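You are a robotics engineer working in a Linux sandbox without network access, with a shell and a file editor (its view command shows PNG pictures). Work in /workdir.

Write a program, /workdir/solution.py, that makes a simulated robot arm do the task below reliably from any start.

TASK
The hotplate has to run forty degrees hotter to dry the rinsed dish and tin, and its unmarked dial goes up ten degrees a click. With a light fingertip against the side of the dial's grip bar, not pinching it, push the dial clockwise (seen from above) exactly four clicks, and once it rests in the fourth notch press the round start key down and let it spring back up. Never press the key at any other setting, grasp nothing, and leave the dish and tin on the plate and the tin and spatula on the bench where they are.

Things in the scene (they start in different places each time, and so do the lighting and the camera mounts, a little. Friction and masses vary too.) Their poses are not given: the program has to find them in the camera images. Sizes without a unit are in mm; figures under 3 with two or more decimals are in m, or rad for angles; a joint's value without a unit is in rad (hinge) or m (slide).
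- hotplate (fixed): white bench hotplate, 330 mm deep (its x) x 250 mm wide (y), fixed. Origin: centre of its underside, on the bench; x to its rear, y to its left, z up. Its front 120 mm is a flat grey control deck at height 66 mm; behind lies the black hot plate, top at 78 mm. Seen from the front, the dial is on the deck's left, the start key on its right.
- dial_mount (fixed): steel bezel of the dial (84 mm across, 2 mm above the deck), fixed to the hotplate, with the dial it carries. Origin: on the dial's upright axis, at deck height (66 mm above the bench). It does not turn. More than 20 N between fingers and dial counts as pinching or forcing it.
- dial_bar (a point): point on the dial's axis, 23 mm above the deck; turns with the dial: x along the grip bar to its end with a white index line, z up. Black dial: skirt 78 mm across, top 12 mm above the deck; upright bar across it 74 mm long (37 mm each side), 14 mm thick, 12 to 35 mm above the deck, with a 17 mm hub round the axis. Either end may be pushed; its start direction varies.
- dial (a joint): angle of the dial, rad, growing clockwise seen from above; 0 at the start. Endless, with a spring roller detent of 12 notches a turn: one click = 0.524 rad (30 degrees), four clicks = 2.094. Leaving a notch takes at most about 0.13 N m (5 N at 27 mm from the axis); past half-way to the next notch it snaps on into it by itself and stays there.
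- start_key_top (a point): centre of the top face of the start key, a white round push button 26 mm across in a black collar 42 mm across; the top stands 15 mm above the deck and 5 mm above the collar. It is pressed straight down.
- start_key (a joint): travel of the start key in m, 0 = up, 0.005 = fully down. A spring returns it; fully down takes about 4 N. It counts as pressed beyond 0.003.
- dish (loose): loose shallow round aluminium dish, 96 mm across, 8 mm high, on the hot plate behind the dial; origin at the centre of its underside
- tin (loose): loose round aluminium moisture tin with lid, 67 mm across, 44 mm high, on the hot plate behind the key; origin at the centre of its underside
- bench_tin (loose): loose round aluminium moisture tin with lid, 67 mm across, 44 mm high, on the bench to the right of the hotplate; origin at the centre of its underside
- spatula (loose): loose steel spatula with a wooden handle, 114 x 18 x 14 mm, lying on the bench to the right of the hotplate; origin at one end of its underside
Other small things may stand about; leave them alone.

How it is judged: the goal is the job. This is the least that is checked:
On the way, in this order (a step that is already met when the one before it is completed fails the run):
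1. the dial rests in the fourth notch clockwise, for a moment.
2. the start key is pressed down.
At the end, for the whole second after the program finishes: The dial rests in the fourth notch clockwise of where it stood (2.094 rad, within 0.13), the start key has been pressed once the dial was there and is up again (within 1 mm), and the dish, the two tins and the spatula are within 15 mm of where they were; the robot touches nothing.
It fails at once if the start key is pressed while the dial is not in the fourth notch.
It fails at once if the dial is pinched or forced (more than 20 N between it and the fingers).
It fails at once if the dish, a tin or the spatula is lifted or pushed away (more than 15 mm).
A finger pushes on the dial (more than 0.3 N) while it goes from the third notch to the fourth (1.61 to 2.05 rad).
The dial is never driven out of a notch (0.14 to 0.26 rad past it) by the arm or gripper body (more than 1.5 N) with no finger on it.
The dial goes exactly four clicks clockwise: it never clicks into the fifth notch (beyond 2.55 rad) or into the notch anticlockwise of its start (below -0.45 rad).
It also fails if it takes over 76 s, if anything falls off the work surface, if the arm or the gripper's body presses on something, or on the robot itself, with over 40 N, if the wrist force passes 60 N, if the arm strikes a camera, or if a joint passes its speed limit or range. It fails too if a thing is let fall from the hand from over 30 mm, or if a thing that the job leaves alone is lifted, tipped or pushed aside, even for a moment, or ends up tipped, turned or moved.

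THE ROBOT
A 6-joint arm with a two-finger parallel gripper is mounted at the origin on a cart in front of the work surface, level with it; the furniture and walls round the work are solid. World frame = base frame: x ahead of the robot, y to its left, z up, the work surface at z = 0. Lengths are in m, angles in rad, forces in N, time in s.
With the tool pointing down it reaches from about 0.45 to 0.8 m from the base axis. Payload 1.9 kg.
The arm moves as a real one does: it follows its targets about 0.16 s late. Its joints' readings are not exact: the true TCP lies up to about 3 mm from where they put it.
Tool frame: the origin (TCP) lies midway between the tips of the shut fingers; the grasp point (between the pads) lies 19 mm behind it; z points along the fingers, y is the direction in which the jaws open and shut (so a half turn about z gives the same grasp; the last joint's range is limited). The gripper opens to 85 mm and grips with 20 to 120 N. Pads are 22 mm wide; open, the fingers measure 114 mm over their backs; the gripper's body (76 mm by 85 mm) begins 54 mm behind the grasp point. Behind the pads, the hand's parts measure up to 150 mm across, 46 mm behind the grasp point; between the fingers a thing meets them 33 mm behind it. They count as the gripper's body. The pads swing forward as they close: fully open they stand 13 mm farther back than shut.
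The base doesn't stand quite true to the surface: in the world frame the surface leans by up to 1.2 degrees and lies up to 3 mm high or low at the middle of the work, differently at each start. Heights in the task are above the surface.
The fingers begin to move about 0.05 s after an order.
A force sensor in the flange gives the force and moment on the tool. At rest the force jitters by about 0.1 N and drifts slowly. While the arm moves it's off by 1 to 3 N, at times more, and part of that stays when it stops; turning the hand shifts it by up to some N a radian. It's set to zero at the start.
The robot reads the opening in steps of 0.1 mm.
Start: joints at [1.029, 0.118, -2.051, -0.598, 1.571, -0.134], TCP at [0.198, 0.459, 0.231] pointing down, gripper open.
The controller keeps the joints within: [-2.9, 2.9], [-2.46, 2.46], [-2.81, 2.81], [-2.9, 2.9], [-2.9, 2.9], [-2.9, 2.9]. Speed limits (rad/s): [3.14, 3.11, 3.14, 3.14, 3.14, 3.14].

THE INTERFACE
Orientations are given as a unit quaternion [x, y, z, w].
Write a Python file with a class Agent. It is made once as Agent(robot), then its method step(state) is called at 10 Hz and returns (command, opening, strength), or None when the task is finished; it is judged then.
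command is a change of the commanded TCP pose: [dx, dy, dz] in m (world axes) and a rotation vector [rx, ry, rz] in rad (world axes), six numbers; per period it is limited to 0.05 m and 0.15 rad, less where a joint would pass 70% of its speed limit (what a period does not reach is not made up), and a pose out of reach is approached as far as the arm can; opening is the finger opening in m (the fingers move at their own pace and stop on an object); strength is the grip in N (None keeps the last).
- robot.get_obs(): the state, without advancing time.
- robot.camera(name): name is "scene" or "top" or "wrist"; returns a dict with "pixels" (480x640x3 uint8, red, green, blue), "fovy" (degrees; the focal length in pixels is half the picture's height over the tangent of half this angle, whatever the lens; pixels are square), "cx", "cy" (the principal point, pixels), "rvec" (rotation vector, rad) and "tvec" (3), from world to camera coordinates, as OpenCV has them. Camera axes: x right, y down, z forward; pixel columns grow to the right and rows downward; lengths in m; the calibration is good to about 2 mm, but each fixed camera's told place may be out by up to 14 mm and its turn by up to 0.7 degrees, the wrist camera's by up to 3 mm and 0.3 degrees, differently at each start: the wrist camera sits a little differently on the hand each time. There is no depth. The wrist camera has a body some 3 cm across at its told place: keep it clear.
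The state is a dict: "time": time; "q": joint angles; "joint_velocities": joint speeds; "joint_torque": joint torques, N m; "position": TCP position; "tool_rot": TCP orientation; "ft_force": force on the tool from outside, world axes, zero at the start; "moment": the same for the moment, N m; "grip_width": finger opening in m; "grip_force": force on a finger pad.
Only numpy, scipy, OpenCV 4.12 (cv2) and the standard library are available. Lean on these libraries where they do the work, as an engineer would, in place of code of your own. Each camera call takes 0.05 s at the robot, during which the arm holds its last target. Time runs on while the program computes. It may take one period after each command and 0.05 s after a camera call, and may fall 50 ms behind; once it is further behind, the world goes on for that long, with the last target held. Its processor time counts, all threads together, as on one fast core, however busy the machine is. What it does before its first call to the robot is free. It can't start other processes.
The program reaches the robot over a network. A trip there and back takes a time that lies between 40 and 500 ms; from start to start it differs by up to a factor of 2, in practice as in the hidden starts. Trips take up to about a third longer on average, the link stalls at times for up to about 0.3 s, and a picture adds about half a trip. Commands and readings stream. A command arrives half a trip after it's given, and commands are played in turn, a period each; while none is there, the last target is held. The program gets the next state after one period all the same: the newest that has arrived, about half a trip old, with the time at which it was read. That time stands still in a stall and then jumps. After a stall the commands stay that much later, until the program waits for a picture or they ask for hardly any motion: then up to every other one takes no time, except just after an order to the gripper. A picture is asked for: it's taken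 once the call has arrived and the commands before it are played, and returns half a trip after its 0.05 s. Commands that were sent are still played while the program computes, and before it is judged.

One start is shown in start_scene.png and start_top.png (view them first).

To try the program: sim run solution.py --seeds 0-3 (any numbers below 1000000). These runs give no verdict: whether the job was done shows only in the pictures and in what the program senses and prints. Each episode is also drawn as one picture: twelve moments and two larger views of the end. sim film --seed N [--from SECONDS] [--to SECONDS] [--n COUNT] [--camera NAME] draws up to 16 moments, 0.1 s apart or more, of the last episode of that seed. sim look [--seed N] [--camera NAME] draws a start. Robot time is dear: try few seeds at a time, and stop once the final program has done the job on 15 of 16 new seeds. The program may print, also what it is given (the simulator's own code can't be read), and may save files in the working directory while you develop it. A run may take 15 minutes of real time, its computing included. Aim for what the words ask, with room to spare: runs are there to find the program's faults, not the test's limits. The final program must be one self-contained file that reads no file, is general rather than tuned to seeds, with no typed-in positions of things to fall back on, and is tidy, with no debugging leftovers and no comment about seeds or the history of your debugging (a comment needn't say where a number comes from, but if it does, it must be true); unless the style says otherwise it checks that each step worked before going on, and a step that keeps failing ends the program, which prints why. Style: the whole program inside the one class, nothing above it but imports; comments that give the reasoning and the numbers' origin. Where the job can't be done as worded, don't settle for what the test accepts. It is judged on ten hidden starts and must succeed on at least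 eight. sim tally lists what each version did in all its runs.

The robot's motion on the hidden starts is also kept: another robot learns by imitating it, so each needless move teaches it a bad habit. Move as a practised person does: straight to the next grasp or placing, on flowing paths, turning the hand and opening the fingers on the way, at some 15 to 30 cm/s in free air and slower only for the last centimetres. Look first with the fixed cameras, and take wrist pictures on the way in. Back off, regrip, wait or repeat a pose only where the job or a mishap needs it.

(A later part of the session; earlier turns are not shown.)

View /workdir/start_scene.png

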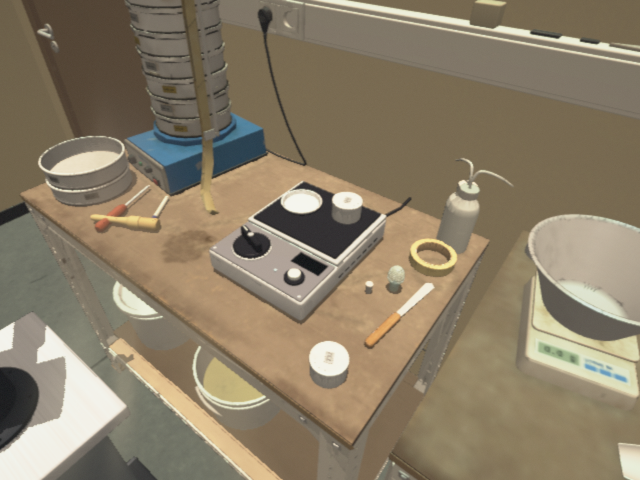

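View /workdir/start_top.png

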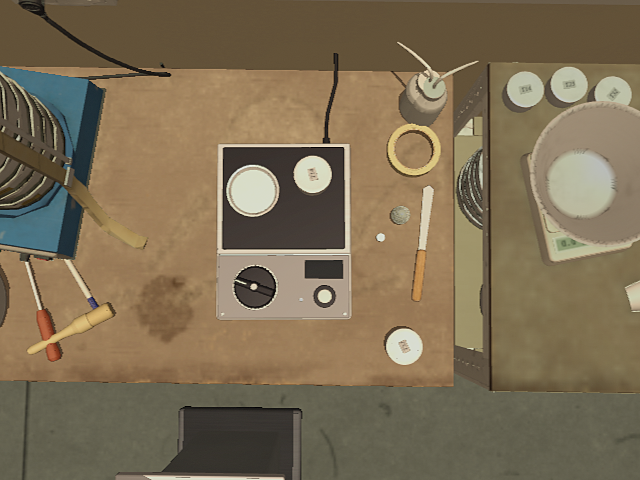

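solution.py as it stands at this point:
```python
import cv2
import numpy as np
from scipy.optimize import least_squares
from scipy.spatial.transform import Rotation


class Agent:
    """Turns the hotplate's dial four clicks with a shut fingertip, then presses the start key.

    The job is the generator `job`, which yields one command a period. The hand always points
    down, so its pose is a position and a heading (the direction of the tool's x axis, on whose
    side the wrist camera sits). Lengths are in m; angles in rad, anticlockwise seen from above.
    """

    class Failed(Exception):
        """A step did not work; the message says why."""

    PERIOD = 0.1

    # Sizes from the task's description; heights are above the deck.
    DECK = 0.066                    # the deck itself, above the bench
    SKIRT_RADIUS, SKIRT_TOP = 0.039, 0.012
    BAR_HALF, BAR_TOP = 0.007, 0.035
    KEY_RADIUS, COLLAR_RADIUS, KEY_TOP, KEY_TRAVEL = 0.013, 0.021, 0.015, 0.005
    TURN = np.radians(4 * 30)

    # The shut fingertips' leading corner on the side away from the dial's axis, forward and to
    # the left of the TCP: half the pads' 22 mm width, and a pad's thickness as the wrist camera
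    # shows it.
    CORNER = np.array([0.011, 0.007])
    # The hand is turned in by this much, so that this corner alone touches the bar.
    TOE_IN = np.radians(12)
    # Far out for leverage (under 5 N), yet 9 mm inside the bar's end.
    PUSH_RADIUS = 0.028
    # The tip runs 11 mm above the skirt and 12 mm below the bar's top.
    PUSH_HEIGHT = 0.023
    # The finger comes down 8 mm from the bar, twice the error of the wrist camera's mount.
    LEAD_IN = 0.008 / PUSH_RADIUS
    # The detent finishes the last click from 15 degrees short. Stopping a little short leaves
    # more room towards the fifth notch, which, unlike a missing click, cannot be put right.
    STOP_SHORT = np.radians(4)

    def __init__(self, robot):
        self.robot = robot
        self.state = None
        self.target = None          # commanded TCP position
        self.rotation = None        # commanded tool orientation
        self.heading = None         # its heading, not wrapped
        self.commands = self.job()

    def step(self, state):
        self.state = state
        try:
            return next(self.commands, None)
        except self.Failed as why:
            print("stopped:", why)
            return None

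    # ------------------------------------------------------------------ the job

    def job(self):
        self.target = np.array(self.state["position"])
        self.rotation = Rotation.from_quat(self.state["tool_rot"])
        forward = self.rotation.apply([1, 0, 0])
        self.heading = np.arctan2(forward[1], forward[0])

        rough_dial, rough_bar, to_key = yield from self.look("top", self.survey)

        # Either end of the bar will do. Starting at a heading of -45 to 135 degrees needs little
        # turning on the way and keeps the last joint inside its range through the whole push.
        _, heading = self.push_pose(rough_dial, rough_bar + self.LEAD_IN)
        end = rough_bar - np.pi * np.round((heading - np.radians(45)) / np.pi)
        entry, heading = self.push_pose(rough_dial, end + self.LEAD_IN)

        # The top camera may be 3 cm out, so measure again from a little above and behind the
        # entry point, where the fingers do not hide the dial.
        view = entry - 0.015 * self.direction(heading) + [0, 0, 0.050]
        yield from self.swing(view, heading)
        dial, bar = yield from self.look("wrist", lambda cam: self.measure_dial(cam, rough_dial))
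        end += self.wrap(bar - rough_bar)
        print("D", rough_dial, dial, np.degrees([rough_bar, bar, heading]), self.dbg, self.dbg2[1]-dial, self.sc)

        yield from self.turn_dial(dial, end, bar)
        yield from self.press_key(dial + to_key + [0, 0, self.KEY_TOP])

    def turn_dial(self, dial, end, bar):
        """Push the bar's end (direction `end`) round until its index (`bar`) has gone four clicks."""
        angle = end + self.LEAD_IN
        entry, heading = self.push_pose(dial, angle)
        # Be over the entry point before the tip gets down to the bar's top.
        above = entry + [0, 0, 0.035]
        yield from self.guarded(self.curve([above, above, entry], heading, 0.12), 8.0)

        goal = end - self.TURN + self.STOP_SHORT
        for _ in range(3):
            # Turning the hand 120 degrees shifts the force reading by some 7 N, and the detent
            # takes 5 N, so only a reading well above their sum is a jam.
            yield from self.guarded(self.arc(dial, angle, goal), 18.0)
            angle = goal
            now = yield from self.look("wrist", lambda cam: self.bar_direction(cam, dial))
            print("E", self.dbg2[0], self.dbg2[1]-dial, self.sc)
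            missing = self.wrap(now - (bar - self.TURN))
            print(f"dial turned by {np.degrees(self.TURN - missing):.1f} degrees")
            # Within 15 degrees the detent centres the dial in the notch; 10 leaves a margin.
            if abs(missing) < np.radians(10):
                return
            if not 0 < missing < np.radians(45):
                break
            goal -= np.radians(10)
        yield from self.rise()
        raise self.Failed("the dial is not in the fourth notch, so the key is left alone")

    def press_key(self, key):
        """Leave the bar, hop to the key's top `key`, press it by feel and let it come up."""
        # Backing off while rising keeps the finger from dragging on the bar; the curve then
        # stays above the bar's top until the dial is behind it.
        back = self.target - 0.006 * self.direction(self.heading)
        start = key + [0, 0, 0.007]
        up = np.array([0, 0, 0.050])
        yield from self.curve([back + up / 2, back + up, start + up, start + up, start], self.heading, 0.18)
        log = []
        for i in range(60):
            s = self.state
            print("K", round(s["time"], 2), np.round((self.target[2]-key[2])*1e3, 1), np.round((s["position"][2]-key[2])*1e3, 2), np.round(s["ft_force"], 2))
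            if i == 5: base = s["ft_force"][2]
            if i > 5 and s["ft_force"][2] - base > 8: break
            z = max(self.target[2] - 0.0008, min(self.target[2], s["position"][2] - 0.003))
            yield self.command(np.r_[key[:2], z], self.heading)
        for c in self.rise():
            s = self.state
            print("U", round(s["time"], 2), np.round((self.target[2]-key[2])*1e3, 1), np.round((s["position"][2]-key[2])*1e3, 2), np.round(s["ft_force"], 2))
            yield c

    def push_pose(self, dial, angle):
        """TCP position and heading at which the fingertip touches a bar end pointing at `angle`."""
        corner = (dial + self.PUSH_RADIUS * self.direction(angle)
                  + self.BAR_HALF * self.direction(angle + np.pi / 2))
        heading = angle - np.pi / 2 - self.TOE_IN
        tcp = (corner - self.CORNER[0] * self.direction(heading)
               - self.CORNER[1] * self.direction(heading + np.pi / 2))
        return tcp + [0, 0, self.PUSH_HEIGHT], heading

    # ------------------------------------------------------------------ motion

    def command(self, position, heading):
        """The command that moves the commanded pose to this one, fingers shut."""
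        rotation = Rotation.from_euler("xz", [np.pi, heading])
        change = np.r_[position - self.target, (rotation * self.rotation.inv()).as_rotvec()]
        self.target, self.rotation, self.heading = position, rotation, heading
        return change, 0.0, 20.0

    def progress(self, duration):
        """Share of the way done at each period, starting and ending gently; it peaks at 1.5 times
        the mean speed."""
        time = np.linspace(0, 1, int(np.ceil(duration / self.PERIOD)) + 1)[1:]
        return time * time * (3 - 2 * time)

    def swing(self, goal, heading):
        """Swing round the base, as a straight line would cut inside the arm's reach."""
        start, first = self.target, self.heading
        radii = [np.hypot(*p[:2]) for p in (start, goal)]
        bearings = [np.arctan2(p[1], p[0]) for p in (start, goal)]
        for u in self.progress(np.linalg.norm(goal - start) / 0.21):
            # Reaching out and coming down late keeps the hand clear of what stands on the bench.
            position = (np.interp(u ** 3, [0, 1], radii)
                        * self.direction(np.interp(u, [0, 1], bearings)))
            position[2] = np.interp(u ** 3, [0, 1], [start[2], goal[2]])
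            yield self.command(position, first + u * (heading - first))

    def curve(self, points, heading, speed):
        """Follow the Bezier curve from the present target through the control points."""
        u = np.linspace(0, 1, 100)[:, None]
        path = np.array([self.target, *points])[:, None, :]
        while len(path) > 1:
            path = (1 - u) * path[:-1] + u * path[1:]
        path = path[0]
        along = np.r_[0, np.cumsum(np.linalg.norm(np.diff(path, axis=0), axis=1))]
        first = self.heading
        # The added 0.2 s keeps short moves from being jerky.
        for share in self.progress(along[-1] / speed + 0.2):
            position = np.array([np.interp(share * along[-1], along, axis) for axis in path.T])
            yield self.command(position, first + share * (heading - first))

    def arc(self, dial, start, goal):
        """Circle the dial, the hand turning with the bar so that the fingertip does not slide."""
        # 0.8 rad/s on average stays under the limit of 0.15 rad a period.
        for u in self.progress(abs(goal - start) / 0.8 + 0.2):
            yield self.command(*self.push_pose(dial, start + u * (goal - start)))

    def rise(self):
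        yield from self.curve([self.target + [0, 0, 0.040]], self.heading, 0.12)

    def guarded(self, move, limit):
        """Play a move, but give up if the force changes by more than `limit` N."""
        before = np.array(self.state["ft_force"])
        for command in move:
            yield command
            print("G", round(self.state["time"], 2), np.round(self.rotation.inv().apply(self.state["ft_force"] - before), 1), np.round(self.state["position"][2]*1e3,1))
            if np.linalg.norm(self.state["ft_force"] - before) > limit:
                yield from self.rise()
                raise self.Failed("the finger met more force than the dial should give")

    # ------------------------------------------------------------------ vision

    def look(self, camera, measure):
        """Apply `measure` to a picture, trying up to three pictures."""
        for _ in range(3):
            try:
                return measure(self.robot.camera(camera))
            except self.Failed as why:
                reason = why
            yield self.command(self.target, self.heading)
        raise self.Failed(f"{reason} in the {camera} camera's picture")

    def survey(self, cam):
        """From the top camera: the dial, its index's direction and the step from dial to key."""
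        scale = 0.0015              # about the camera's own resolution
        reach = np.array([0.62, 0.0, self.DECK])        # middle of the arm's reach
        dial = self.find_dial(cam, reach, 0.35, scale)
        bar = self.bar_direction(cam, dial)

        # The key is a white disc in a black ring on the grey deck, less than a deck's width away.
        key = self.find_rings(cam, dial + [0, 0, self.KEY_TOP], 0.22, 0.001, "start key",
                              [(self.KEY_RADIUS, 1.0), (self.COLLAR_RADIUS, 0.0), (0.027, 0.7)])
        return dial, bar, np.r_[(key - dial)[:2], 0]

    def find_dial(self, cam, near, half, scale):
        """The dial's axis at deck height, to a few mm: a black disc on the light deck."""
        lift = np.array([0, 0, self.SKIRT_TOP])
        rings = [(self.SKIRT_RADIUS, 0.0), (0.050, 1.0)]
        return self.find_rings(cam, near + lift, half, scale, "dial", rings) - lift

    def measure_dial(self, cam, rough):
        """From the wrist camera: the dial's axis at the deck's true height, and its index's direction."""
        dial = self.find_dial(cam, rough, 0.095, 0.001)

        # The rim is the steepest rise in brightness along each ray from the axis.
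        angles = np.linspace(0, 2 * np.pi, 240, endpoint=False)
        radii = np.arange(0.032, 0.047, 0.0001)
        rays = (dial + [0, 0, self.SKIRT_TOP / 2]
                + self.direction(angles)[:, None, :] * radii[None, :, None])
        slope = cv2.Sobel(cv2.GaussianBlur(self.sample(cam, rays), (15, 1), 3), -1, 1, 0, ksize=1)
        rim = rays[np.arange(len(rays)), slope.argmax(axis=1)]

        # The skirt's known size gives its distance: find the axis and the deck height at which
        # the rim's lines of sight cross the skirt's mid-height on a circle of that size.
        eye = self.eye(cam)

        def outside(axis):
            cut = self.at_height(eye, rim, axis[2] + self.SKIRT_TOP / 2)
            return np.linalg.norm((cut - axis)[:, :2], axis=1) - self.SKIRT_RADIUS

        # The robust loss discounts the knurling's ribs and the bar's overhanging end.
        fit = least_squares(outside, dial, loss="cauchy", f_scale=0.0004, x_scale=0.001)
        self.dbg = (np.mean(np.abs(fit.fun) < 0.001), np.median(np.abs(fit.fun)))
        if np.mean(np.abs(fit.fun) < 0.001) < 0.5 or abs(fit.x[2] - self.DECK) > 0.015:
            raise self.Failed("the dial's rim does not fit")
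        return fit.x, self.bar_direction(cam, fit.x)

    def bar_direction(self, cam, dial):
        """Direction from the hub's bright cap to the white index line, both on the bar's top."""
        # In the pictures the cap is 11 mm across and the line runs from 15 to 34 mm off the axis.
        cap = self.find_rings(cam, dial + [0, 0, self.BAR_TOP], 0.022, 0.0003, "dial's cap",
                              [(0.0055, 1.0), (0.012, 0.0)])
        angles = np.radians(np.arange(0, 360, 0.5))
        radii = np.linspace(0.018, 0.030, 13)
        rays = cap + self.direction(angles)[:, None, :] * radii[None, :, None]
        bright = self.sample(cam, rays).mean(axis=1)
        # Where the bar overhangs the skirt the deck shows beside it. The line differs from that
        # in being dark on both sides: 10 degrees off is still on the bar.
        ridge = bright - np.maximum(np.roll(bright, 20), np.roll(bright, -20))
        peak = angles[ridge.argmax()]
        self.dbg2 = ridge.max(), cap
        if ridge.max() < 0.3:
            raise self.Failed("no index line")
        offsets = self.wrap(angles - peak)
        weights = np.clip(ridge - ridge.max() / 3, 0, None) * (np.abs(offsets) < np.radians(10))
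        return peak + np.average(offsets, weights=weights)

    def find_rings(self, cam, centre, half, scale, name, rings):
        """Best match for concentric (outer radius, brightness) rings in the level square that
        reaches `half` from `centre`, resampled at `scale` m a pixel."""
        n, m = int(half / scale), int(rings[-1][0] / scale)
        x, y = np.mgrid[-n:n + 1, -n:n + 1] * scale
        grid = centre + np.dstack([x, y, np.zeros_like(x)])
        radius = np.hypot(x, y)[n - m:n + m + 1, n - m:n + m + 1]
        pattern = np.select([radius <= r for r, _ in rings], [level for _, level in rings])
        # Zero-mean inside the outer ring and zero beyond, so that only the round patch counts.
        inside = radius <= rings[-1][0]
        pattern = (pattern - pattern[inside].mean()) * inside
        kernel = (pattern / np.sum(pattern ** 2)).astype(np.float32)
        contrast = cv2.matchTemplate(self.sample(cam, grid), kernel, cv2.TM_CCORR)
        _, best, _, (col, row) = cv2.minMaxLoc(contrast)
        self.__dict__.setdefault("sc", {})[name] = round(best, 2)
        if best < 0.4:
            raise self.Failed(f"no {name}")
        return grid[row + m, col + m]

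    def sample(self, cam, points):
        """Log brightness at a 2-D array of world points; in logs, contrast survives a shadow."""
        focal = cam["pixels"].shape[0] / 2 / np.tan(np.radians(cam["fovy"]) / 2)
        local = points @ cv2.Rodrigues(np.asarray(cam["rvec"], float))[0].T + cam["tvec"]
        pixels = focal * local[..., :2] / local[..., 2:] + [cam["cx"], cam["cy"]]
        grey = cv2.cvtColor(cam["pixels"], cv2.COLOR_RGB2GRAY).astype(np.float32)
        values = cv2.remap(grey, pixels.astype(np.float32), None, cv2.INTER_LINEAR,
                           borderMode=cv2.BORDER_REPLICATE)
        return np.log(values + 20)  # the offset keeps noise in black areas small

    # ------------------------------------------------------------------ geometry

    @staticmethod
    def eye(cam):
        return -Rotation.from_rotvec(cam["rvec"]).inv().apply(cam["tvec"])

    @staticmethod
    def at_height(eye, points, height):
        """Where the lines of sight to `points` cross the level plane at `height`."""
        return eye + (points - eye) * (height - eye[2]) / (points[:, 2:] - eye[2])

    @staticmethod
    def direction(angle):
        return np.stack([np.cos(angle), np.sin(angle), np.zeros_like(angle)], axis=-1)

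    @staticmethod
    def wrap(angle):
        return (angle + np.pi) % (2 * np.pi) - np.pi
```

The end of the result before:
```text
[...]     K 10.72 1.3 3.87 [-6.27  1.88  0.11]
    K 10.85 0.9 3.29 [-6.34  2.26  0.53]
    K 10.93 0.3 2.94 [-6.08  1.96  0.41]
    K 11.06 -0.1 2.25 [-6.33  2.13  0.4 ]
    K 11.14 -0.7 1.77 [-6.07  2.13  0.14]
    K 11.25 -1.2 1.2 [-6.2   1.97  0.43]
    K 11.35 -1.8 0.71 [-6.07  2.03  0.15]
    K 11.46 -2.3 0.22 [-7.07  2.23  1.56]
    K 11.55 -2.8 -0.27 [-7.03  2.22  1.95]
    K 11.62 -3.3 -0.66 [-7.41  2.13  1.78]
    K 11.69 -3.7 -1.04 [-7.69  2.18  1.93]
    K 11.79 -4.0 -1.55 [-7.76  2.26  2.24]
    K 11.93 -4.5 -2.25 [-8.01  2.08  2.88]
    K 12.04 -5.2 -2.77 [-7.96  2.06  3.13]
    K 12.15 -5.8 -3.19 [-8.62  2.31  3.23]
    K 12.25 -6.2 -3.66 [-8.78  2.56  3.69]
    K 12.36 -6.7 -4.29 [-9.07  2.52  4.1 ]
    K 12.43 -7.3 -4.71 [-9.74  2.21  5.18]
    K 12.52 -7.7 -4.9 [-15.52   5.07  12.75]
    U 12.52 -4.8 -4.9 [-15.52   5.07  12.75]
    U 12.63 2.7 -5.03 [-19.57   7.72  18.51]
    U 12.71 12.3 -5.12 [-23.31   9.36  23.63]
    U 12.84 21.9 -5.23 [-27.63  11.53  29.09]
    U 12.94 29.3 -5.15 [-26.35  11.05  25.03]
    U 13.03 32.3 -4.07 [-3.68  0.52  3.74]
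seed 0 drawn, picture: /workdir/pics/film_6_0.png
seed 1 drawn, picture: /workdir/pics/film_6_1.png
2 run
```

```bash
cd /workdir; mkdir -p looks; for s in $(seq 100 159); do p=$(sim look --seed $s --camera top | awk '{print $2}'); cp $p looks/$s.png; done
cat > m.py <<'E'
import pickle,glob,cv2,numpy as np
from solution import Agent
np.set_printoptions(precision=2,suppress=True,linewidth=200)
log,pics=pickle.load(open(sorted(glob.glob('d/probe*'))[0],'rb')); top=pics[0][1]
for st,p in log[::25]: print(st['q'],np.arctan2(p[1],p[0]))
mt=cv2.matchTemplate; rec=[]
def spy(i,k,m):
    r=mt(i,k,m)
    for x in (r,mt(i,k,cv2.TM_CCOEFF_NORMED)):
        x=x.copy(); _,b,_,l=cv2.minMaxLoc(r); b=x[l[1],l[0]]; cv2.circle(x,l,k.shape[0]//2,-1,-1); rec.extend([b,x.max()])
    return r
cv2.matchTemplate=spy
a=Agent(None); A=[]
for f in sorted(glob.glob('looks/*'))+['pics/look_%d.png'%i for i in list(range(1,9))+list(range(10,18))]:
    top['pixels']=cv2.imread(f)[...,::-1].copy(); rec.clear()
    try: D,b,k=a.survey(top)
    except a.Failed as e: print(f,e); continue
    A.append(np.r_[rec,a.dbg2[0],np.linalg.norm(k)*1e3,D[:2]]); print(f,A[-1],round(np.degrees(b)))
A=np.array(A);print(A.min(0));print(A.max(0))
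E
python3 m.py
```

View /workdir/pics/film_6_0.png

```text
[ 1.03  0.12 -2.05 -0.6   1.57 -0.13] 1.1605225379214303
[ 0.11  0.28 -2.01 -0.72  1.57 -0.95] 0.021451324582458593
[-0.26  0.42 -2.   -0.85  1.57 -1.26] -0.14063712089730138
[-0.23  0.46 -2.03 -0.92  1.57  0.  ] -0.08886966748651098
[-0.15  0.25 -2.02 -0.7   1.57  0.85] -0.019588812514529184
looks/100.png [  0.49   0.29   0.74   0.48   0.77   0.02   0.85   0.03   0.65   0.18   0.9    0.42   0.95 126.85   0.58  -0.  ] 55
looks/101.png [  0.8    0.44   0.74   0.48   1.16  -0.02   0.81  -0.02   0.9    0.29   0.88   0.37   1.3  126.67   0.57  -0.06] 338
looks/102.png [  0.64   0.34   0.74   0.46   0.87  -0.08   0.81  -0.1    0.84   0.23   0.91   0.43   1.09 125.93   0.52  -0.06] 7
looks/103.png [  0.76   0.41   0.71   0.48   1.09   0.06   0.76   0.04   0.82   0.26   0.89   0.37   1.27 127.25   0.5   -0.09] 40
looks/104.png [  0.84   0.49   0.75   0.48   1.09   0.05   0.78   0.05   0.97   0.3    0.9    0.37   1.34 128.41   0.59  -0.03] 333
looks/105.png [  0.78   0.38   0.71   0.42   1.07  -0.01   0.71  -0.01   0.76   0.3    0.87   0.42   1.25 126.67   0.55  -0.03] 9
looks/106.png [  0.88   0.64   0.77   0.46   1.21   0.1    0.83   0.07   1.21   0.39   0.89   0.36   1.44 127.91   0.57  -0.07] 305
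looks/107.png [  0.94   0.52   0.77   0.48   1.22  -0.17   0.79  -0.16   1.04   0.33   0.87   0.39   1.36 127.02   0.53  -0.08] 92
looks/108.png [  0.83   0.46   0.72   0.48   1.15   0.     0.78   0.     1.     0.38   0.9    0.42   1.37 127.58   0.58  -0.05] 61
looks/109.png [  0.75   0.38   0.7    0.44   1.08  -0.12   0.69  -0.09   0.77   0.31   0.9    0.39   1.15 128.79   0.53  -0.01] 355
looks/110.png [  0.95   0.58   0.77   0.48   1.2   -0.01   0.84  -0.01   1.23   0.37   0.88   0.48   1.53 127.74   0.56  -0.05] 33
looks/111.png [  0.82   0.61   0.76   0.49   1.08  -0.09   0.83  -0.11   1.09   0.34   0.88   0.34   1.39 128.04   0.48  -0.11] 87
looks/112.png [  0.88   0.55   0.76   0.45   1.21   0.21   0.82   0.15   1.11   0.34   0.89   0.43   1.53 125.54   0.5   -0.02] 305
looks/113.png [  0.63   0.35   0.75   0.48   0.87   0.01   0.83   0.01   0.71   0.22   0.87   0.39   1.08 125.67   0.51  -0.09] 306
looks/114.png [  0.85   0.39   0.75   0.48   1.13  -0.03   0.76  -0.04   0.92   0.28   0.88   0.34   1.26 127.06   0.55  -0.1 ] 9
looks/115.png [  0.55   0.53   0.78   0.48   0.67  -0.03   0.89  -0.05   0.83   0.3    0.89   0.42   0.7  127.1    0.54  -0.07] 354
looks/116.png [  0.7    0.4    0.79   0.49   0.92  -0.04   0.85  -0.04   0.82   0.23   0.91   0.39   0.98 128.56   0.49  -0.02] 21
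looks/117.png [  1.     0.61   0.76   0.48   1.29  -0.1    0.83  -0.06   1.21   0.39   0.87   0.36   1.4  126.61   0.58  -0.09] 335
looks/118.png [  0.82   0.5    0.75   0.48   1.12  -0.03   0.82  -0.03   0.94   0.32   0.88   0.4    1.46 125.87   0.58   0.01] 64
looks/119.png [  0.69   0.3    0.66   0.46   1.11  -0.11   0.7   -0.1    0.68   0.37   0.88   0.42   1.27 126.83   0.58   0.  ] 268
looks/120.png [  0.71   0.34   0.71   0.48   0.97   0.04   0.74   0.05   0.69   0.26   0.87   0.37   1.1  127.1    0.57  -0.08] 344
looks/121.png [  0.63   0.42   0.77   0.48   0.86  -0.05   0.87  -0.07   0.9    0.27   0.91   0.37   1.12 125.48   0.54  -0.06] 343
looks/122.png [  0.62   0.35   0.77   0.48   0.89  -0.06   0.84  -0.08   0.78   0.23   0.92   0.4    1.07 127.88   0.58  -0.05] 279
looks/123.png [  0.97   0.56   0.76   0.49   1.21   0.16   0.82   0.11   1.19   0.37   0.87   0.36   1.42 126.81   0.58  -0.07] 311
looks/124.png [  0.78   0.39   0.73   0.48   1.05   0.03   0.74   0.02   0.83   0.27   0.87   0.4    1.29 127.     0.53  -0.06] 24
looks/125.png [  0.6    0.37   0.77   0.48   0.84   0.01   0.87   0.02   0.71   0.21   0.89   0.4    1.04 125.87   0.59  -0.05] 52
looks/126.png [  0.85   0.51   0.75   0.45   1.14  -0.05   0.8   -0.06   1.02   0.33   0.9    0.43   1.37 128.57   0.49  -0.03] 92
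looks/127.png [  0.72   0.48   0.77   0.48   0.96   0.     0.85   0.     0.88   0.26   0.91   0.31   1.27 126.57   0.5   -0.11] 67
looks/128.png [  0.89   0.54   0.77   0.48   1.17  -0.01   0.8   -0.     1.06   0.31   0.9    0.36   1.46 128.89   0.56  -0.04] 58
looks/129.png [  0.9    0.47   0.76   0.48   1.21  -0.01   0.82  -0.01   1.12   0.29   0.89   0.36   1.49 129.19   0.51  -0.09] 346
looks/130.png [  0.92   0.48   0.76   0.48   1.21  -0.12   0.8   -0.12   0.95   0.32   0.87   0.36   1.25 127.58   0.55  -0.07] 359
looks/131.png [  0.87   0.48   0.74   0.42   1.2   -0.07   0.79  -0.07   1.02   0.3    0.87   0.42   1.47 125.59   0.58  -0.04] 361
looks/132.png [  0.87   0.61   0.76   0.46   1.16  -0.14   0.81  -0.12   1.1    0.37   0.89   0.3    1.34 128.1    0.51  -0.03] 86
looks/133.png [  0.66   0.42   0.76   0.48   0.99  -0.07   0.87  -0.08   0.94   0.28   0.9    0.33   1.15 126.4    0.56  -0.06] 67
looks/134.png [  0.89   0.53   0.77   0.49   1.14   0.04   0.82   0.03   1.01   0.32   0.9    0.37   1.51 128.04   0.55  -0.08] 36
looks/135.png [  0.72   0.42   0.76   0.48   0.91  -0.08   0.85  -0.09   1.     0.29   0.89   0.36   1.05 124.79   0.55  -0.1 ] 15
looks/136.png [  0.81   0.42   0.76   0.47   1.11   0.03   0.82   0.02   0.78   0.21   0.86   0.4    1.15 125.4    0.52  -0.08] 305
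looks/137.png [  0.81   0.42   0.71   0.48   1.13  -0.04   0.69  -0.03   0.86   0.32   0.89   0.38   1.26 128.14   0.57  -0.09] 340
looks/138.png [  0.63   0.36   0.78   0.48   0.82   0.09   0.87   0.09   0.81   0.22   0.92   0.37   1.07 126.67   0.52  -0.05] 317
looks/139.png [  0.74   0.42   0.78   0.46   0.95   0.02   0.86   0.01   0.95   0.27   0.89   0.39   1.23 126.32   0.53  -0.03] 298
looks/140.png [  0.89   0.6    0.76   0.5    1.19   0.03   0.81   0.02   1.2    0.3    0.89   0.39   1.49 128.74   0.56  -0.  ] 303
looks/141.png [  0.88   0.58   0.76   0.53   1.23   0.09   0.81   0.06   1.16   0.34   0.87   0.36   1.49 128.71   0.55   0.03] 314
looks/142.png [  0.75   0.43   0.79   0.48   1.    -0.04   0.84  -0.04   0.89   0.24   0.9    0.31   1.1  128.76   0.47  -0.09] 332
looks/143.png [  0.63   0.41   0.75   0.47   0.97  -0.01   0.86  -0.     0.86   0.26   0.9    0.4    1.21 125.06   0.53  -0.03] 300
looks/144.png [  0.67   0.34   0.78   0.48   0.85   0.03   0.86   0.03   0.78   0.22   0.87   0.4    1.   127.47   0.57  -0.06] 44
looks/145.png [  0.87   0.54   0.75   0.48   1.17  -0.01   0.82  -0.01   0.95   0.28   0.89   0.4    1.42 126.81   0.58  -0.04] 35
looks/146.png [  0.72   0.38   0.77   0.47   0.88   0.02   0.84   0.02   0.94   0.24   0.87   0.39   0.98 126.3    0.56  -0.06] 34
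looks/147.png [  0.87   0.5    0.76   0.48   1.17   0.03   0.82   0.02   0.97   0.31   0.89   0.38   1.41 129.56   0.56  -0.01] 36
looks/148.png [  0.9    0.48   0.75   0.48   1.13   0.17   0.79   0.12   1.     0.27   0.87   0.4    1.46 126.14   0.56  -0.07] 318
looks/149.png [  0.87   0.47   0.76   0.48   1.11  -0.03   0.81  -0.03   0.97   0.3    0.89   0.37   1.4  127.06   0.49  -0.08] 90
looks/150.png [  0.86   0.49   0.74   0.45   1.12   0.02   0.79   0.02   0.92   0.3    0.86   0.38   1.37 126.37   0.49  -0.01] 288
looks/151.png [  0.59   0.4    0.74   0.48   0.9   -0.06   0.87  -0.07   0.87   0.25   0.9    0.38   1.18 128.04   0.55  -0.09] 76
looks/152.png [  0.86   0.51   0.76   0.48   1.17  -0.02   0.79  -0.02   0.96   0.29   0.9    0.36   1.32 128.27   0.51  -0.07] 338
looks/153.png [  0.72   0.42   0.78   0.48   0.99   0.     0.85   0.     0.88   0.27   0.9    0.37   1.16 128.19   0.56  -0.06] 24
looks/154.png [  0.94   0.63   0.77   0.47   1.25  -0.04   0.83  -0.03   1.17   0.39   0.87   0.38   1.55 127.76   0.55  -0.01] 54
looks/155.png [  0.86   0.51   0.74   0.5    1.18   0.04   0.77   0.04   0.85   0.27   0.88   0.36   1.43 128.56   0.52  -0.02] 66
looks/156.png [  0.88   0.59   0.75   0.47   1.17  -0.05   0.84  -0.04   1.11   0.37   0.89   0.38   1.34 126.09   0.51  -0.08] 27
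looks/157.png [  0.87   0.54   0.75   0.45   1.2   -0.02   0.77  -0.02   1.08   0.34   0.9    0.44   1.39 127.13   0.52   0.01] 29
looks/158.png [  0.59   0.36   0.79   0.48   0.75  -0.05   0.88  -0.07   0.79   0.22   0.91   0.36   1.01 127.66   0.57  -0.02] 86
looks/159.png [  0.78   0.45   0.74   0.48   0.99   0.02   0.78   0.02   0.81   0.3    0.88   0.39   1.38 125.63   0.56  -0.05] 64
pics/look_1.png [  0.85   0.48   0.76   0.48   1.19  -0.01   0.8   -0.02   1.01   0.34   0.9    0.41   1.32 128.95   0.56  -0.06] 24
pics/look_2.png [  0.92   0.57   0.78   0.47   1.2   -0.13   0.83  -0.12   1.12   0.33   0.89   0.34   1.39 129.26   0.54  -0.03] 360
pics/look_3.png [  0.79   0.51   0.72   0.45   1.06  -0.09   0.76  -0.1    1.03   0.32   0.87   0.44   1.4  126.81   0.53  -0.05] 272
pics/look_4.png [  0.68   0.33   0.69   0.48   0.9    0.07   0.74   0.08   0.71   0.21   0.89   0.36   1.33 126.32   0.5   -0.09] 305
pics/look_5.png [  0.91   0.47   0.77   0.47   1.19  -0.05   0.77  -0.05   0.98   0.28   0.89   0.38   1.28 128.75   0.56  -0.02] 293
pics/look_6.png [  0.82   0.47   0.73   0.48   1.1   -0.07   0.76  -0.06   0.79   0.25   0.86   0.38   1.34 126.61   0.57  -0.02] 276
pics/look_7.png [  0.69   0.39   0.78   0.48   0.93  -0.02   0.87  -0.02   0.76   0.21   0.88   0.39   1.   126.15   0.56  -0.06] 325
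pics/look_8.png [  0.77   0.42   0.72   0.46   1.05   0.15   0.79   0.1    0.88   0.29   0.91   0.4    1.4  130.77   0.57   0.02] 47
pics/look_10.png [  0.86   0.45   0.73   0.46   1.14  -0.01   0.72  -0.01   0.83   0.31   0.86   0.39   1.2  128.19   0.5   -0.02] 349
pics/look_11.png [  0.91   0.4    0.75   0.48   1.14  -0.09   0.74  -0.08   0.89   0.29   0.83   0.39   1.39 126.     0.57  -0.11] 79
pics/look_12.png [  0.66   0.4    0.78   0.48   0.85   0.09   0.87   0.1    0.82   0.23   0.89   0.36   1.12 126.83   0.59  -0.04] 49
pics/look_13.png [  0.92   0.59   0.77   0.45   1.23  -0.03   0.82  -0.03   1.17   0.37   0.89   0.45   1.38 128.55   0.5   -0.03] 281
pics/look_14.png [  0.82   0.48   0.73   0.46   1.2    0.02   0.79   0.02   0.85   0.26   0.89   0.39   1.42 125.25   0.53   0.01] 282
pics/look_15.png [  0.62   0.34   0.76   0.48   0.9   -0.04   0.85  -0.05   0.73   0.2    0.9    0.38   1.15 129.28   0.59  -0.01] 268
pics/look_16.png [  0.78   0.52   0.75   0.48   1.05   0.03   0.81   0.02   0.95   0.32   0.9    0.38   1.4  128.47   0.54  -0.09] 51
pics/look_17.png [  0.61   0.31   0.78   0.49   0.8    0.08   0.84   0.09   0.66   0.22   0.88   0.4    0.76 128.32   0.57  -0.01] 319
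[  0.49   0.29   0.66   0.42   0.67  -0.17   0.69  -0.16   0.65   0.18   0.83   0.3    0.7  124.79   0.47  -0.11]
[  1.     0.64   0.79   0.53   1.29   0.21   0.89   0.15   1.23   0.39   0.92   0.48   1.55 130.77   0.59   0.03]
```

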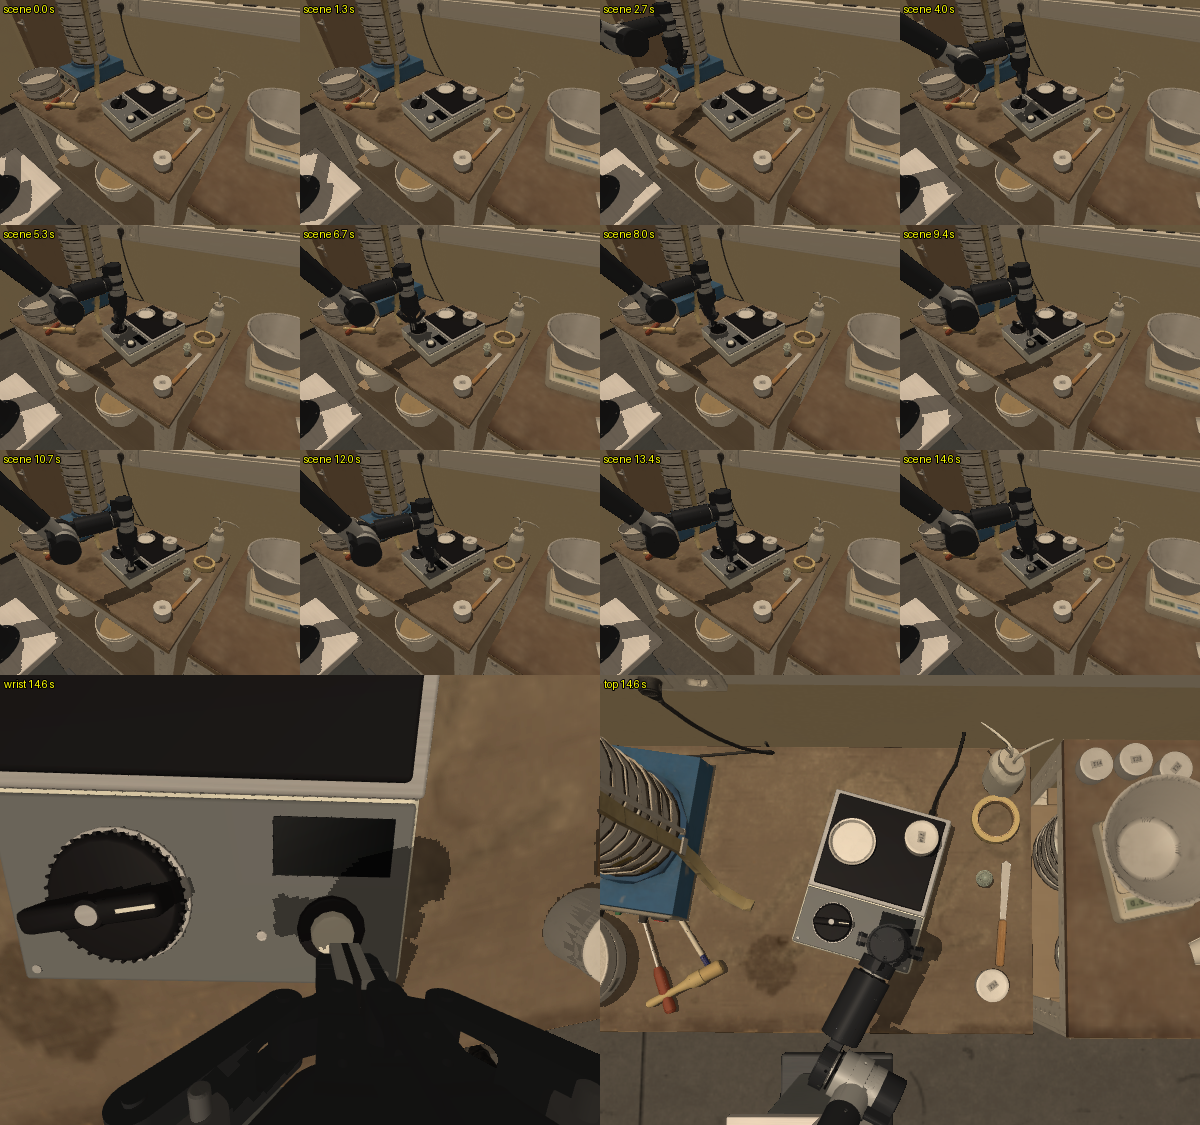

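```bash
cd /workdir; cat > solution.py <<'E'
from collections import deque

import cv2
import numpy as np
from scipy.interpolate import BPoly
from scipy.optimize import least_squares
from scipy.spatial.transform import Rotation


class Agent:
    """Turns the hotplate's dial four clicks with a shut fingertip, then presses the start key.

    The job is the generator `job`, which yields one command a period. The hand always points
    down, so a pose is [x, y, z, heading]: the heading is the direction of the tool's x axis, on
    whose side the wrist camera sits. A move is an array of poses, one a period, of which the
    first is where it starts. Lengths are in m; angles in rad, anticlockwise seen from above.
    """

    class Failed(Exception):
        """A step did not work; the message says why."""

    PERIOD = 0.1
    UP = np.array([0.0, 0.0, 1.0])

    # Sizes from the task's description. Heights are above the deck, but for the deck's own.
    DECK = 0.066
    SKIRT_RADIUS, SKIRT_TOP = 0.039, 0.012
    BAR_HALF, BAR_TOP = 0.007, 0.035
    KEY_RADIUS, COLLAR_RADIUS, KEY_TOP, KEY_TRAVEL = 0.013, 0.021, 0.015, 0.005
    TURN = np.radians(4 * 30)

    # The corner of the shut fingertips that pushes, ahead and to the left of the TCP: half the
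    # pads' 22 mm width, and one pad's thickness as the wrist camera shows it.
    CORNER = (0.011, 0.007)
    # The hand is turned in towards the dial's axis, so that one finger alone touches the bar.
    TOE_IN = np.radians(12)
    # Far out for leverage (about 5 N), yet 9 mm inside the bar's end.
    PUSH_RADIUS = 0.028
    # The tip runs 11 mm above the skirt and 12 mm below the bar's top.
    PUSH_HEIGHT = 0.023
    # The finger comes down 8 mm from the bar, twice what the wrist camera's mount can be out by.
    LEAD_IN = 0.008 / PUSH_RADIUS
    # The detent finishes the last click from 15 degrees short. Stopping a little short leaves
    # more room towards the fifth notch, which, unlike a missing click, cannot be put right.
    STOP_SHORT = np.radians(4)
    # The detent takes 5 N, and motion and turning the hand add a few N to the reading; a change
    # of this much within half a second is a collision.
    JAM_FORCE = 15.0

    def __init__(self, robot):
        self.robot = robot
        self.state = None
        self.pose = None            # the commanded pose; its heading is not wrapped
        self.rotation = None        # the commanded orientation
        self.commands = self.job()

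    def step(self, state):
        self.state = state
        try:
            return next(self.commands, None)
        except self.Failed as why:
            print("stopped:", why)
            return None

    # ------------------------------------------------------------------ the job

    def job(self):
        self.rotation = Rotation.from_quat(self.state["tool_rot"])
        forward = self.rotation.apply([1, 0, 0])
        self.pose = np.r_[self.state["position"], np.arctan2(forward[1], forward[0])]

        rough_dial, rough_index, to_key = yield from self.look("top", self.survey)
        rough_end = self.choose_end(rough_dial, rough_index)

        # The top camera may be 3 cm out, so measure again on the way in, from a little above and
        # behind the entry point, where the fingers hardly hide the dial.
        view = self.push_pose(rough_dial, rough_end + self.LEAD_IN)
        view[:3] += 0.050 * self.UP - 0.015 * self.direction(view[3])
        yield from self.play(self.swing(view))
        dial, index = yield from self.look("wrist", self.measure_dial, rough_dial)

        end = rough_end + self.wrap(index - rough_index)
        cap = yield from self.turn_dial(dial, end, index)

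        # The camera's mounting error turned with the hand, so it partly cancels in the mean of the
        # two sightings of the axis. The top camera's error hardly affects the short step to the key.
        axis = np.r_[(dial[:2] + cap[:2]) / 2, dial[2]]
        yield from self.press_key(axis + to_key + self.KEY_TOP * self.UP)

    def choose_end(self, dial, index):
        """Direction of the bar's end whose push keeps the last joint nearest mid-range."""
        # The last joint's angle is the first joint's less the heading. The first joint trails the
        # TCP's bearing by a nearly fixed angle, which the start pose gives.
        trail = np.arctan2(self.pose[1], self.pose[0]) - self.state["q"][0]
        neutral = np.arctan2(dial[1], dial[0]) - trail
        halfway = self.push_pose(dial, index + (self.LEAD_IN - self.TURN) / 2)[3]
        return index - np.pi * np.round((halfway - neutral) / np.pi)

    def turn_dial(self, dial, end, index):
        """Push the bar's end that points at `end` until the index line has gone four clicks from
        `index`. Returns where the last picture puts the hub's cap."""
        start, goal = end + self.LEAD_IN, end - self.TURN + self.STOP_SHORT
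        entry = self.push_pose(dial, start)
        # The doubled control point brings the tip over the entry before it is down at the bar.
        above = entry[:3] + 0.035 * self.UP
        descent = self.curve([above, above, entry[:3]], 0.10, entry[3])
        # In its first three periods the push covers only 2 mm of the lead-in.
        move = self.blend(descent, self.arc(dial, start, goal), 3)

        for _ in range(3):
            yield from self.play(move)
            cap, now = yield from self.look("wrist", self.read_bar, dial)
            missing = self.wrap(now - (index - self.TURN))
            print(f"dial turned by {np.degrees(self.TURN - missing):.1f} degrees")
            # Within 15 degrees the detent centres the dial in the notch; 10 leaves a margin.
            if abs(missing) < np.radians(10):
                return cap
            if not 0 < missing < np.radians(45):
                break
            # One click is missing: a third of a click more cannot reach the fifth notch.
            start, goal = goal, goal - np.radians(10)
            move = self.arc(dial, start, goal)
        yield from self.give_up("the dial is not in the fourth notch, so the key is left alone")

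    def press_key(self, key):
        """Hop from the bar to the key's top `key`, press it by feel and let it spring back."""
        # Backing off while rising keeps the finger from dragging on the bar, and the curve is well
        # above the bar before it sets off sideways. It ends 6 mm above the key, as the bench's
        # lean and the camera's mount can each put the key's height out by 3 mm.
        back = self.pose[:3] - 0.006 * self.direction(self.pose[3])
        ready = key + 0.006 * self.UP
        over = [back + 0.030 * self.UP, back + 0.050 * self.UP, back + 0.050 * self.UP,
                ready + 0.055 * self.UP]
        yield from self.play(self.curve([*over, ready], 0.16))

        # Bottoming the key with the stiff arm costs some 10 N a mm, and readings come late. So feel
        # for its top, where the spring's preload shows as a step of 1.3 N, and go down by its travel
        # from there; the arm's lag leaves the key about half a mm short of its stop.
        free = [self.state["ft_force"][2]]      # readings with nothing touched
        top = ready[2]                          # the lowest height at which nothing was touched
        for _ in range(80):
            height, reading = self.state["position"][2], self.state["ft_force"][2]
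            force = reading - np.median(free)
            if height > ready[2] or force < 0.8:
                free.append(reading)
                top = height
            # The key counts as pressed at 3 mm, where its spring gives nearly 3 N.
            elif top - height > 0.004 and force > 2.0:
                print(f"key pressed by {1000 * (top - height):.1f} mm with {force:.1f} N")
                yield from self.rise()
                return
            if force > self.JAM_FORCE or height < key[2] - 0.015:
                break
            # Go down at 8 mm/s; below the expected top, never more than the travel past `top`.
            floor = min(key[2], top - self.KEY_TRAVEL)
            pose = self.pose.copy()
            pose[2] = np.clip(floor, pose[2] - 0.008 * self.PERIOD, pose[2])
            yield self.command(pose)
        yield from self.give_up("the start key did not give way under the finger")

    def give_up(self, why):
        yield from self.rise()
        raise self.Failed(why)

    def push_pose(self, dial, angle):
        """The pose in which the fingertip touches a bar end that points at `angle`."""
        corner = (dial + self.PUSH_RADIUS * self.direction(angle)
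                  + self.BAR_HALF * self.direction(angle + np.pi / 2))
        heading = angle - np.pi / 2 - self.TOE_IN
        tcp = (corner - self.CORNER[0] * self.direction(heading)
               - self.CORNER[1] * self.direction(heading + np.pi / 2))
        return np.r_[tcp + self.PUSH_HEIGHT * self.UP, heading]

    # ------------------------------------------------------------------ motion

    def command(self, pose):
        """The command that takes the commanded pose to `pose`, with the fingers gently shut."""
        rotation = Rotation.from_euler("xz", [np.pi, pose[3]])
        change = np.r_[pose[:3] - self.pose[:3], (rotation * self.rotation.inv()).as_rotvec()]
        self.pose, self.rotation = pose, rotation
        return change, 0.0, 20.0

    def play(self, move):
        """Send a move, and give up if the hand runs into something."""
        recent = deque(maxlen=5)
        for pose in move[1:]:
            recent.append(np.array(self.state["ft_force"]))
            yield self.command(pose)
            if np.linalg.norm(self.state["ft_force"] - recent[0]) > self.JAM_FORCE:
                yield from self.give_up("the hand met more force than the job needs")

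    def rise(self):
        for pose in self.curve([self.pose[:3] + 0.040 * self.UP], 0.12)[1:]:
            yield self.command(pose)

    def progress(self, duration):
        """Share of the way done at each period: gentle at both ends, 1.5 times the mean speed in
        the middle. The added 0.2 s keeps short moves from being jerky."""
        time = np.linspace(0, 1, int(np.ceil((duration + 0.2) / self.PERIOD)) + 1)
        return time * time * (3 - 2 * time)

    def swing(self, goal):
        """Swing round the base to `goal`, as a straight line would cut inside the arm's reach."""
        start = self.pose
        u = self.progress(np.linalg.norm((goal - start)[:3]) / 0.21)
        # Reaching out and coming down late keeps the hand clear of what stands on the bench.
        radius = np.interp(u ** 3, [0, 1], [np.hypot(p[0], p[1]) for p in (start, goal)])
        height = np.interp(u ** 3, [0, 1], [start[2], goal[2]])
        bearing = np.interp(u, [0, 1], [np.arctan2(p[1], p[0]) for p in (start, goal)])
        heading = np.interp(u, [0, 1], [start[3], goal[3]])
        return np.c_[radius * np.cos(bearing), radius * np.sin(bearing), height, heading]

    def curve(self, points, speed, heading=None):
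        """The Bezier curve from the commanded pose with these control points, at a mean `speed`."""
        bezier = BPoly(np.array([self.pose[:3], *points])[:, None, :], [0, 1])
        u = np.linspace(0, 1, 100)
        along = np.r_[0, np.cumsum(np.linalg.norm(np.diff(bezier(u), axis=0), axis=1))]
        share = self.progress(along[-1] / speed)
        turn = 0.0 if heading is None else heading - self.pose[3]
        return np.c_[bezier(np.interp(share * along[-1], along, u)), self.pose[3] + share * turn]

    def arc(self, dial, start, goal):
        """Circle the dial, the hand turning with the bar so that the fingertip hardly slides."""
        # 0.8 rad/s on average stays under the limit of 0.15 rad a period.
        return np.array([self.push_pose(dial, start + u * (goal - start))
                         for u in self.progress(abs(goal - start) / 0.8)])

    @staticmethod
    def blend(first, second, overlap):
        """Join two moves without a stop: the second begins `overlap` periods before the first ends."""
        held = np.pad(first, ((0, len(second) - 1 - overlap), (0, 0)), mode="edge")
        return held + np.pad(second - second[0], ((len(first) - 1 - overlap, 0), (0, 0)))

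    # ------------------------------------------------------------------ vision

    def look(self, camera, measure, *args):
        """Apply `measure` to a picture, trying up to three pictures."""
        for _ in range(3):
            try:
                return measure(self.robot.camera(camera), *args)
            except self.Failed as why:
                reason = why
            yield self.command(self.pose)
        raise self.Failed(f"{reason} in the {camera} camera's pictures")

    def survey(self, cam):
        """From the top camera: the dial, its index's direction and the step from dial to key."""
        # Search the bench ahead as far as the arm reaches, at about the camera's resolution.
        dial = self.find_dial(cam, np.array([0.62, 0.0, self.DECK]), 0.35, 0.0015)
        _, index = self.read_bar(cam, dial)
        # The key is a white disc in a black ring on the grey deck, within a deck's width of the dial.
        rings = [(self.KEY_RADIUS, 1.0), (self.COLLAR_RADIUS, 0.0), (0.027, 0.7)]
        key = self.find_rings(cam, dial + self.KEY_TOP * self.UP, 0.22, 0.001, rings, "start key")
        return dial, index, np.r_[(key - dial)[:2], 0]

    def find_dial(self, cam, near, half, scale):
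        """The dial's axis at deck height, to a few mm: it is a black disc on the light deck."""
        lift = self.SKIRT_TOP * self.UP
        rings = [(self.SKIRT_RADIUS, 0.0), (0.050, 1.0)]
        return self.find_rings(cam, near + lift, half, scale, rings, "dial") - lift

    def measure_dial(self, cam, rough):
        """From the wrist camera: the dial's axis at the deck's true height, and its index's direction."""
        dial = self.find_dial(cam, rough, 0.095, 0.001)

        # The skirt's rim is the steepest rise in brightness along each ray from the axis.
        angles = np.linspace(0, 2 * np.pi, 240, endpoint=False)
        radii = self.SKIRT_RADIUS + np.arange(-0.007, 0.007, 0.0001)
        rays = self.rays(dial + self.SKIRT_TOP / 2 * self.UP, angles, radii)
        slope = np.gradient(cv2.GaussianBlur(self.sample(cam, rays), (15, 1), 3), axis=1)
        rim = rays[np.arange(len(rays)), slope.argmax(axis=1)]

        # The skirt's known size gives its distance: find the axis and deck height for which the
        # lines of sight to the rim cross the skirt's mid-height on a circle of that size.
        eye = -Rotation.from_rotvec(cam["rvec"]).inv().apply(cam["tvec"])
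        sight = (rim - eye) / (rim - eye)[:, 2:]

        def off_circle(axis):
            crossing = eye + sight * (axis[2] + self.SKIRT_TOP / 2 - eye[2])
            return np.linalg.norm((crossing - axis)[:, :2], axis=1) - self.SKIRT_RADIUS

        # The robust loss discounts the knurling's ribs, the bar's overhanging end and the fingers.
        fit = least_squares(off_circle, dial, loss="cauchy", f_scale=0.0004, x_scale=0.001)
        if np.mean(np.abs(fit.fun) < 0.001) < 0.4 or abs(fit.x[2] - self.DECK) > 0.015:
            raise self.Failed("the dial's rim does not fit")
        return fit.x, self.read_bar(cam, fit.x)[1]

    def read_bar(self, cam, dial):
        """The hub's bright cap, and the direction from it to the white index line on the bar's top."""
        # In the pictures the cap is 11 mm across and the line runs from 15 to 34 mm off the axis.
        cap = self.find_rings(cam, dial + self.BAR_TOP * self.UP, 0.022, 0.0003,
                              [(0.0055, 1.0), (0.012, 0.0)], "hub cap")
        angles = np.radians(np.arange(0, 360, 0.5))
        bright = self.sample(cam, self.rays(cap, angles, np.linspace(0.018, 0.030, 13))).mean(axis=1)
        # The deck and the pads can be bright too, but only the line has the black bar on both
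        # sides of it, 10 degrees (20 samples) away.
        ridge = bright - np.maximum(np.roll(bright, 20), np.roll(bright, -20))
        if ridge.max() < 0.3:
            raise self.Failed("no index line")
        peak = angles[ridge.argmax()]
        offsets = self.wrap(angles - peak)
        weights = np.clip(ridge - ridge.max() / 3, 0, None) * (np.abs(offsets) < np.radians(10))
        return cap, peak + np.average(offsets, weights=weights)

    def find_rings(self, cam, centre, half, scale, rings, name):
        """Where concentric (outer radius, brightness) rings match best in the level square that
        reaches `half` from `centre`, resampled at `scale` m a pixel."""
        n, m = int(half / scale), int(rings[-1][0] / scale)
        x, y = np.mgrid[-n:n + 1, -n:n + 1] * scale
        grid = centre + np.dstack([x, y, np.zeros_like(x)])
        radius = np.hypot(x, y)[n - m:n + m + 1, n - m:n + m + 1]
        pattern = np.select([radius <= r for r, _ in rings], [level for _, level in rings])
        # The square's corners get the mean brightness, so that they favour nothing.
        inside = radius <= rings[-1][0]
        pattern = ((pattern - pattern[inside].mean()) * inside).astype(np.float32)
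        match = cv2.matchTemplate(self.sample(cam, grid), pattern, cv2.TM_CCOEFF_NORMED)
        _, best, _, (col, row) = cv2.minMaxLoc(match)
        if best < 0.4:
            raise self.Failed(f"no {name}")
        return grid[row + m, col + m]

    @staticmethod
    def sample(cam, points):
        """Log brightness at a 2-D array of world points; in logs, contrast survives a shadow."""
        focal = cam["pixels"].shape[0] / 2 / np.tan(np.radians(cam["fovy"]) / 2)
        local = points @ Rotation.from_rotvec(cam["rvec"]).as_matrix().T + cam["tvec"]
        pixels = focal * local[..., :2] / local[..., 2:] + [cam["cx"], cam["cy"]]
        grey = cv2.cvtColor(cam["pixels"], cv2.COLOR_RGB2GRAY).astype(np.float32)
        values = cv2.remap(grey, pixels.astype(np.float32), None, cv2.INTER_LINEAR,
                           borderMode=cv2.BORDER_REPLICATE)
        return np.log(values + 20)  # the offset keeps the noise in black areas small

    # ------------------------------------------------------------------ geometry

    def rays(self, centre, angles, radii):
        """Level points round `centre`: a row for each angle, a column for each radius."""
        return centre + self.direction(angles)[:, None, :] * radii[None, :, None]

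    @staticmethod
    def direction(angle):
        return np.stack([np.cos(angle), np.sin(angle), np.zeros_like(angle)], axis=-1)

    @staticmethod
    def wrap(angle):
        return (angle + np.pi) % (2 * np.pi) - np.pi
E
cat > mk.py <<'E'
# instrumented copy: same program + logging subclass
s=open('solution.py').read().replace('class Agent:','class Base:')
s+='''
import pickle,time
class Rec:
    def __init__(s,r): s.r=r; s.pics=[]
    def camera(s,n):
        c=s.r.camera(n); s.pics.append((n,c)); return c
class Agent(Base):
    def __init__(s,r):
        super().__init__(Rec(r)); s.log=[]; s.key=None
    def press_key(s,key):
        s.key=key; s.ik=len(s.log); yield from super().press_key(key)
    def step(s,st):
        c=super().step(st); s.log.append((st,s.pose.copy()))
        if c is None:
            q=np.array([l[0]['q'] for l in s.log]); print('q6',q[:,5].min().round(2),q[:,5].max().round(2))
            n='d/run_%d.pkl'%time.time_ns(); print(n)
            pickle.dump((s.log,s.robot.pics,s.key),open(n,'wb'))
        return c
'''
open('dev.py','w').write(s)
E
cat > m.py <<'E'
import pickle,glob,cv2,numpy as np
from solution import Agent
np.set_printoptions(precision=2,suppress=True,linewidth=200)
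mt=cv2.matchTemplate; rec=[]
def spy(i,k,m):
    r=mt(i,k,m); x=r.copy(); _,b,_,l=cv2.minMaxLoc(r); cv2.circle(x,l,k.shape[0]//2,-1,-1); rec.extend([b,x.max()]); return r
cv2.matchTemplate=spy
a=Agent(None); A=[]
for f in sorted(glob.glob('d/probe*')):
    log,pics=pickle.load(open(f,'rb')); top=pics[0][1]; D=a.survey(top)[0]
    for p in pics[3::2]:
        rec.clear(); d,b=a.measure_dial(p[1],D); print(np.array(rec),d*1e3,np.degrees(b))
for f in sorted(glob.glob('looks/*')):
    top['pixels']=cv2.imread(f)[...,::-1].copy(); rec.clear()
    D,b,k=a.survey(top); A.append(np.r_[rec,np.linalg.norm(k)*1e3])
A=np.array(A);print(A.min(0));print(A.max(0))
E
python3 m.py && python3 mk.py && sim run dev.py --seeds 2,3,115,100
```

```text
[ 0.64  0.01  0.88 -0.03] [550.9  -67.9   68.13] 23.804190031789958
[ 0.58  0.07  0.87 -0.01] [550.98 -67.65  69.18] 23.16569200436532
[ 0.65  0.12  0.92 -0.08] [549.96 -63.92  69.39] 23.54483902920235
[ 0.65  0.08  0.91 -0.07] [550.08 -64.07  67.49] 23.609221150241854
[0.72 0.19 0.86 0.01] [511.59 -57.38  66.36] 358.9909953299899
[ 0.6   0.18  0.89 -0.05] [511.63 -57.12  66.97] -1.4492005429900063
[ 0.73  0.14  0.93 -0.09] [515.07 -54.59  65.81] 358.46854579020555
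[ 0.75  0.01  0.91 -0.08] [515.26 -54.74  65.33] 358.2773642998735
[  0.65   0.42   0.7   -0.14   0.84   0.3  122.8 ]
[  0.79   0.54   0.89   0.09   0.91   0.48 127.48]
seed 2: ran (13.05 s)
  peaks (forces smoothed over 0.04 s; joint_speed as a share of its limit): {'wrist_N': 7.18, 'joint_speed': 0.35}
  printed:
    dial turned by 120.4 degrees
    key pressed by 4.2 mm with 3.2 N
    q6 -0.33 2.0
    d/run_1799214717113586990.pkl
seed 3: ran (14.15 s)
  peaks (forces smoothed over 0.04 s; joint_speed as a share of its limit): {'wrist_N': 5.27, 'joint_speed': 0.37}
  printed:
    dial turned by 108.7 degrees
    dial turned by 122.6 degrees
    key pressed by 4.1 mm with 2.8 N
    q6 -1.08 1.52
    d/run_1799214717269150441.pkl
seed 115: ran (12.68 s)
  peaks (forces smoothed over 0.04 s; joint_speed as a share of its limit): {'wrist_N': 6.33, 'joint_speed': 0.37}
  printed:
    dial turned by 120.0 degrees
    key pressed by 4.4 mm with 3.3 N
    q6 -1.91 0.54
    d/run_1799214716088183911.pkl
seed 100: ran (12.75 s)
  peaks (forces smoothed over 0.04 s; joint_speed as a share of its limit): {'wrist_N': 7.91, 'joint_speed': 0.34}
  printed:
    dial turned by 119.5 degrees
    key pressed by 4.3 mm with 3.3 N
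    q6 -0.13 2.66
    d/run_1799214718300315980.pkl
seed 2 drawn, picture: /workdir/pics/film_10_2.png
seed 3 drawn, picture: /workdir/pics/film_10_3.png
seed 100 drawn, picture: /workdir/pics/film_10_100.png
seed 115 drawn, picture: /workdir/pics/film_10_115.png
4 run
```

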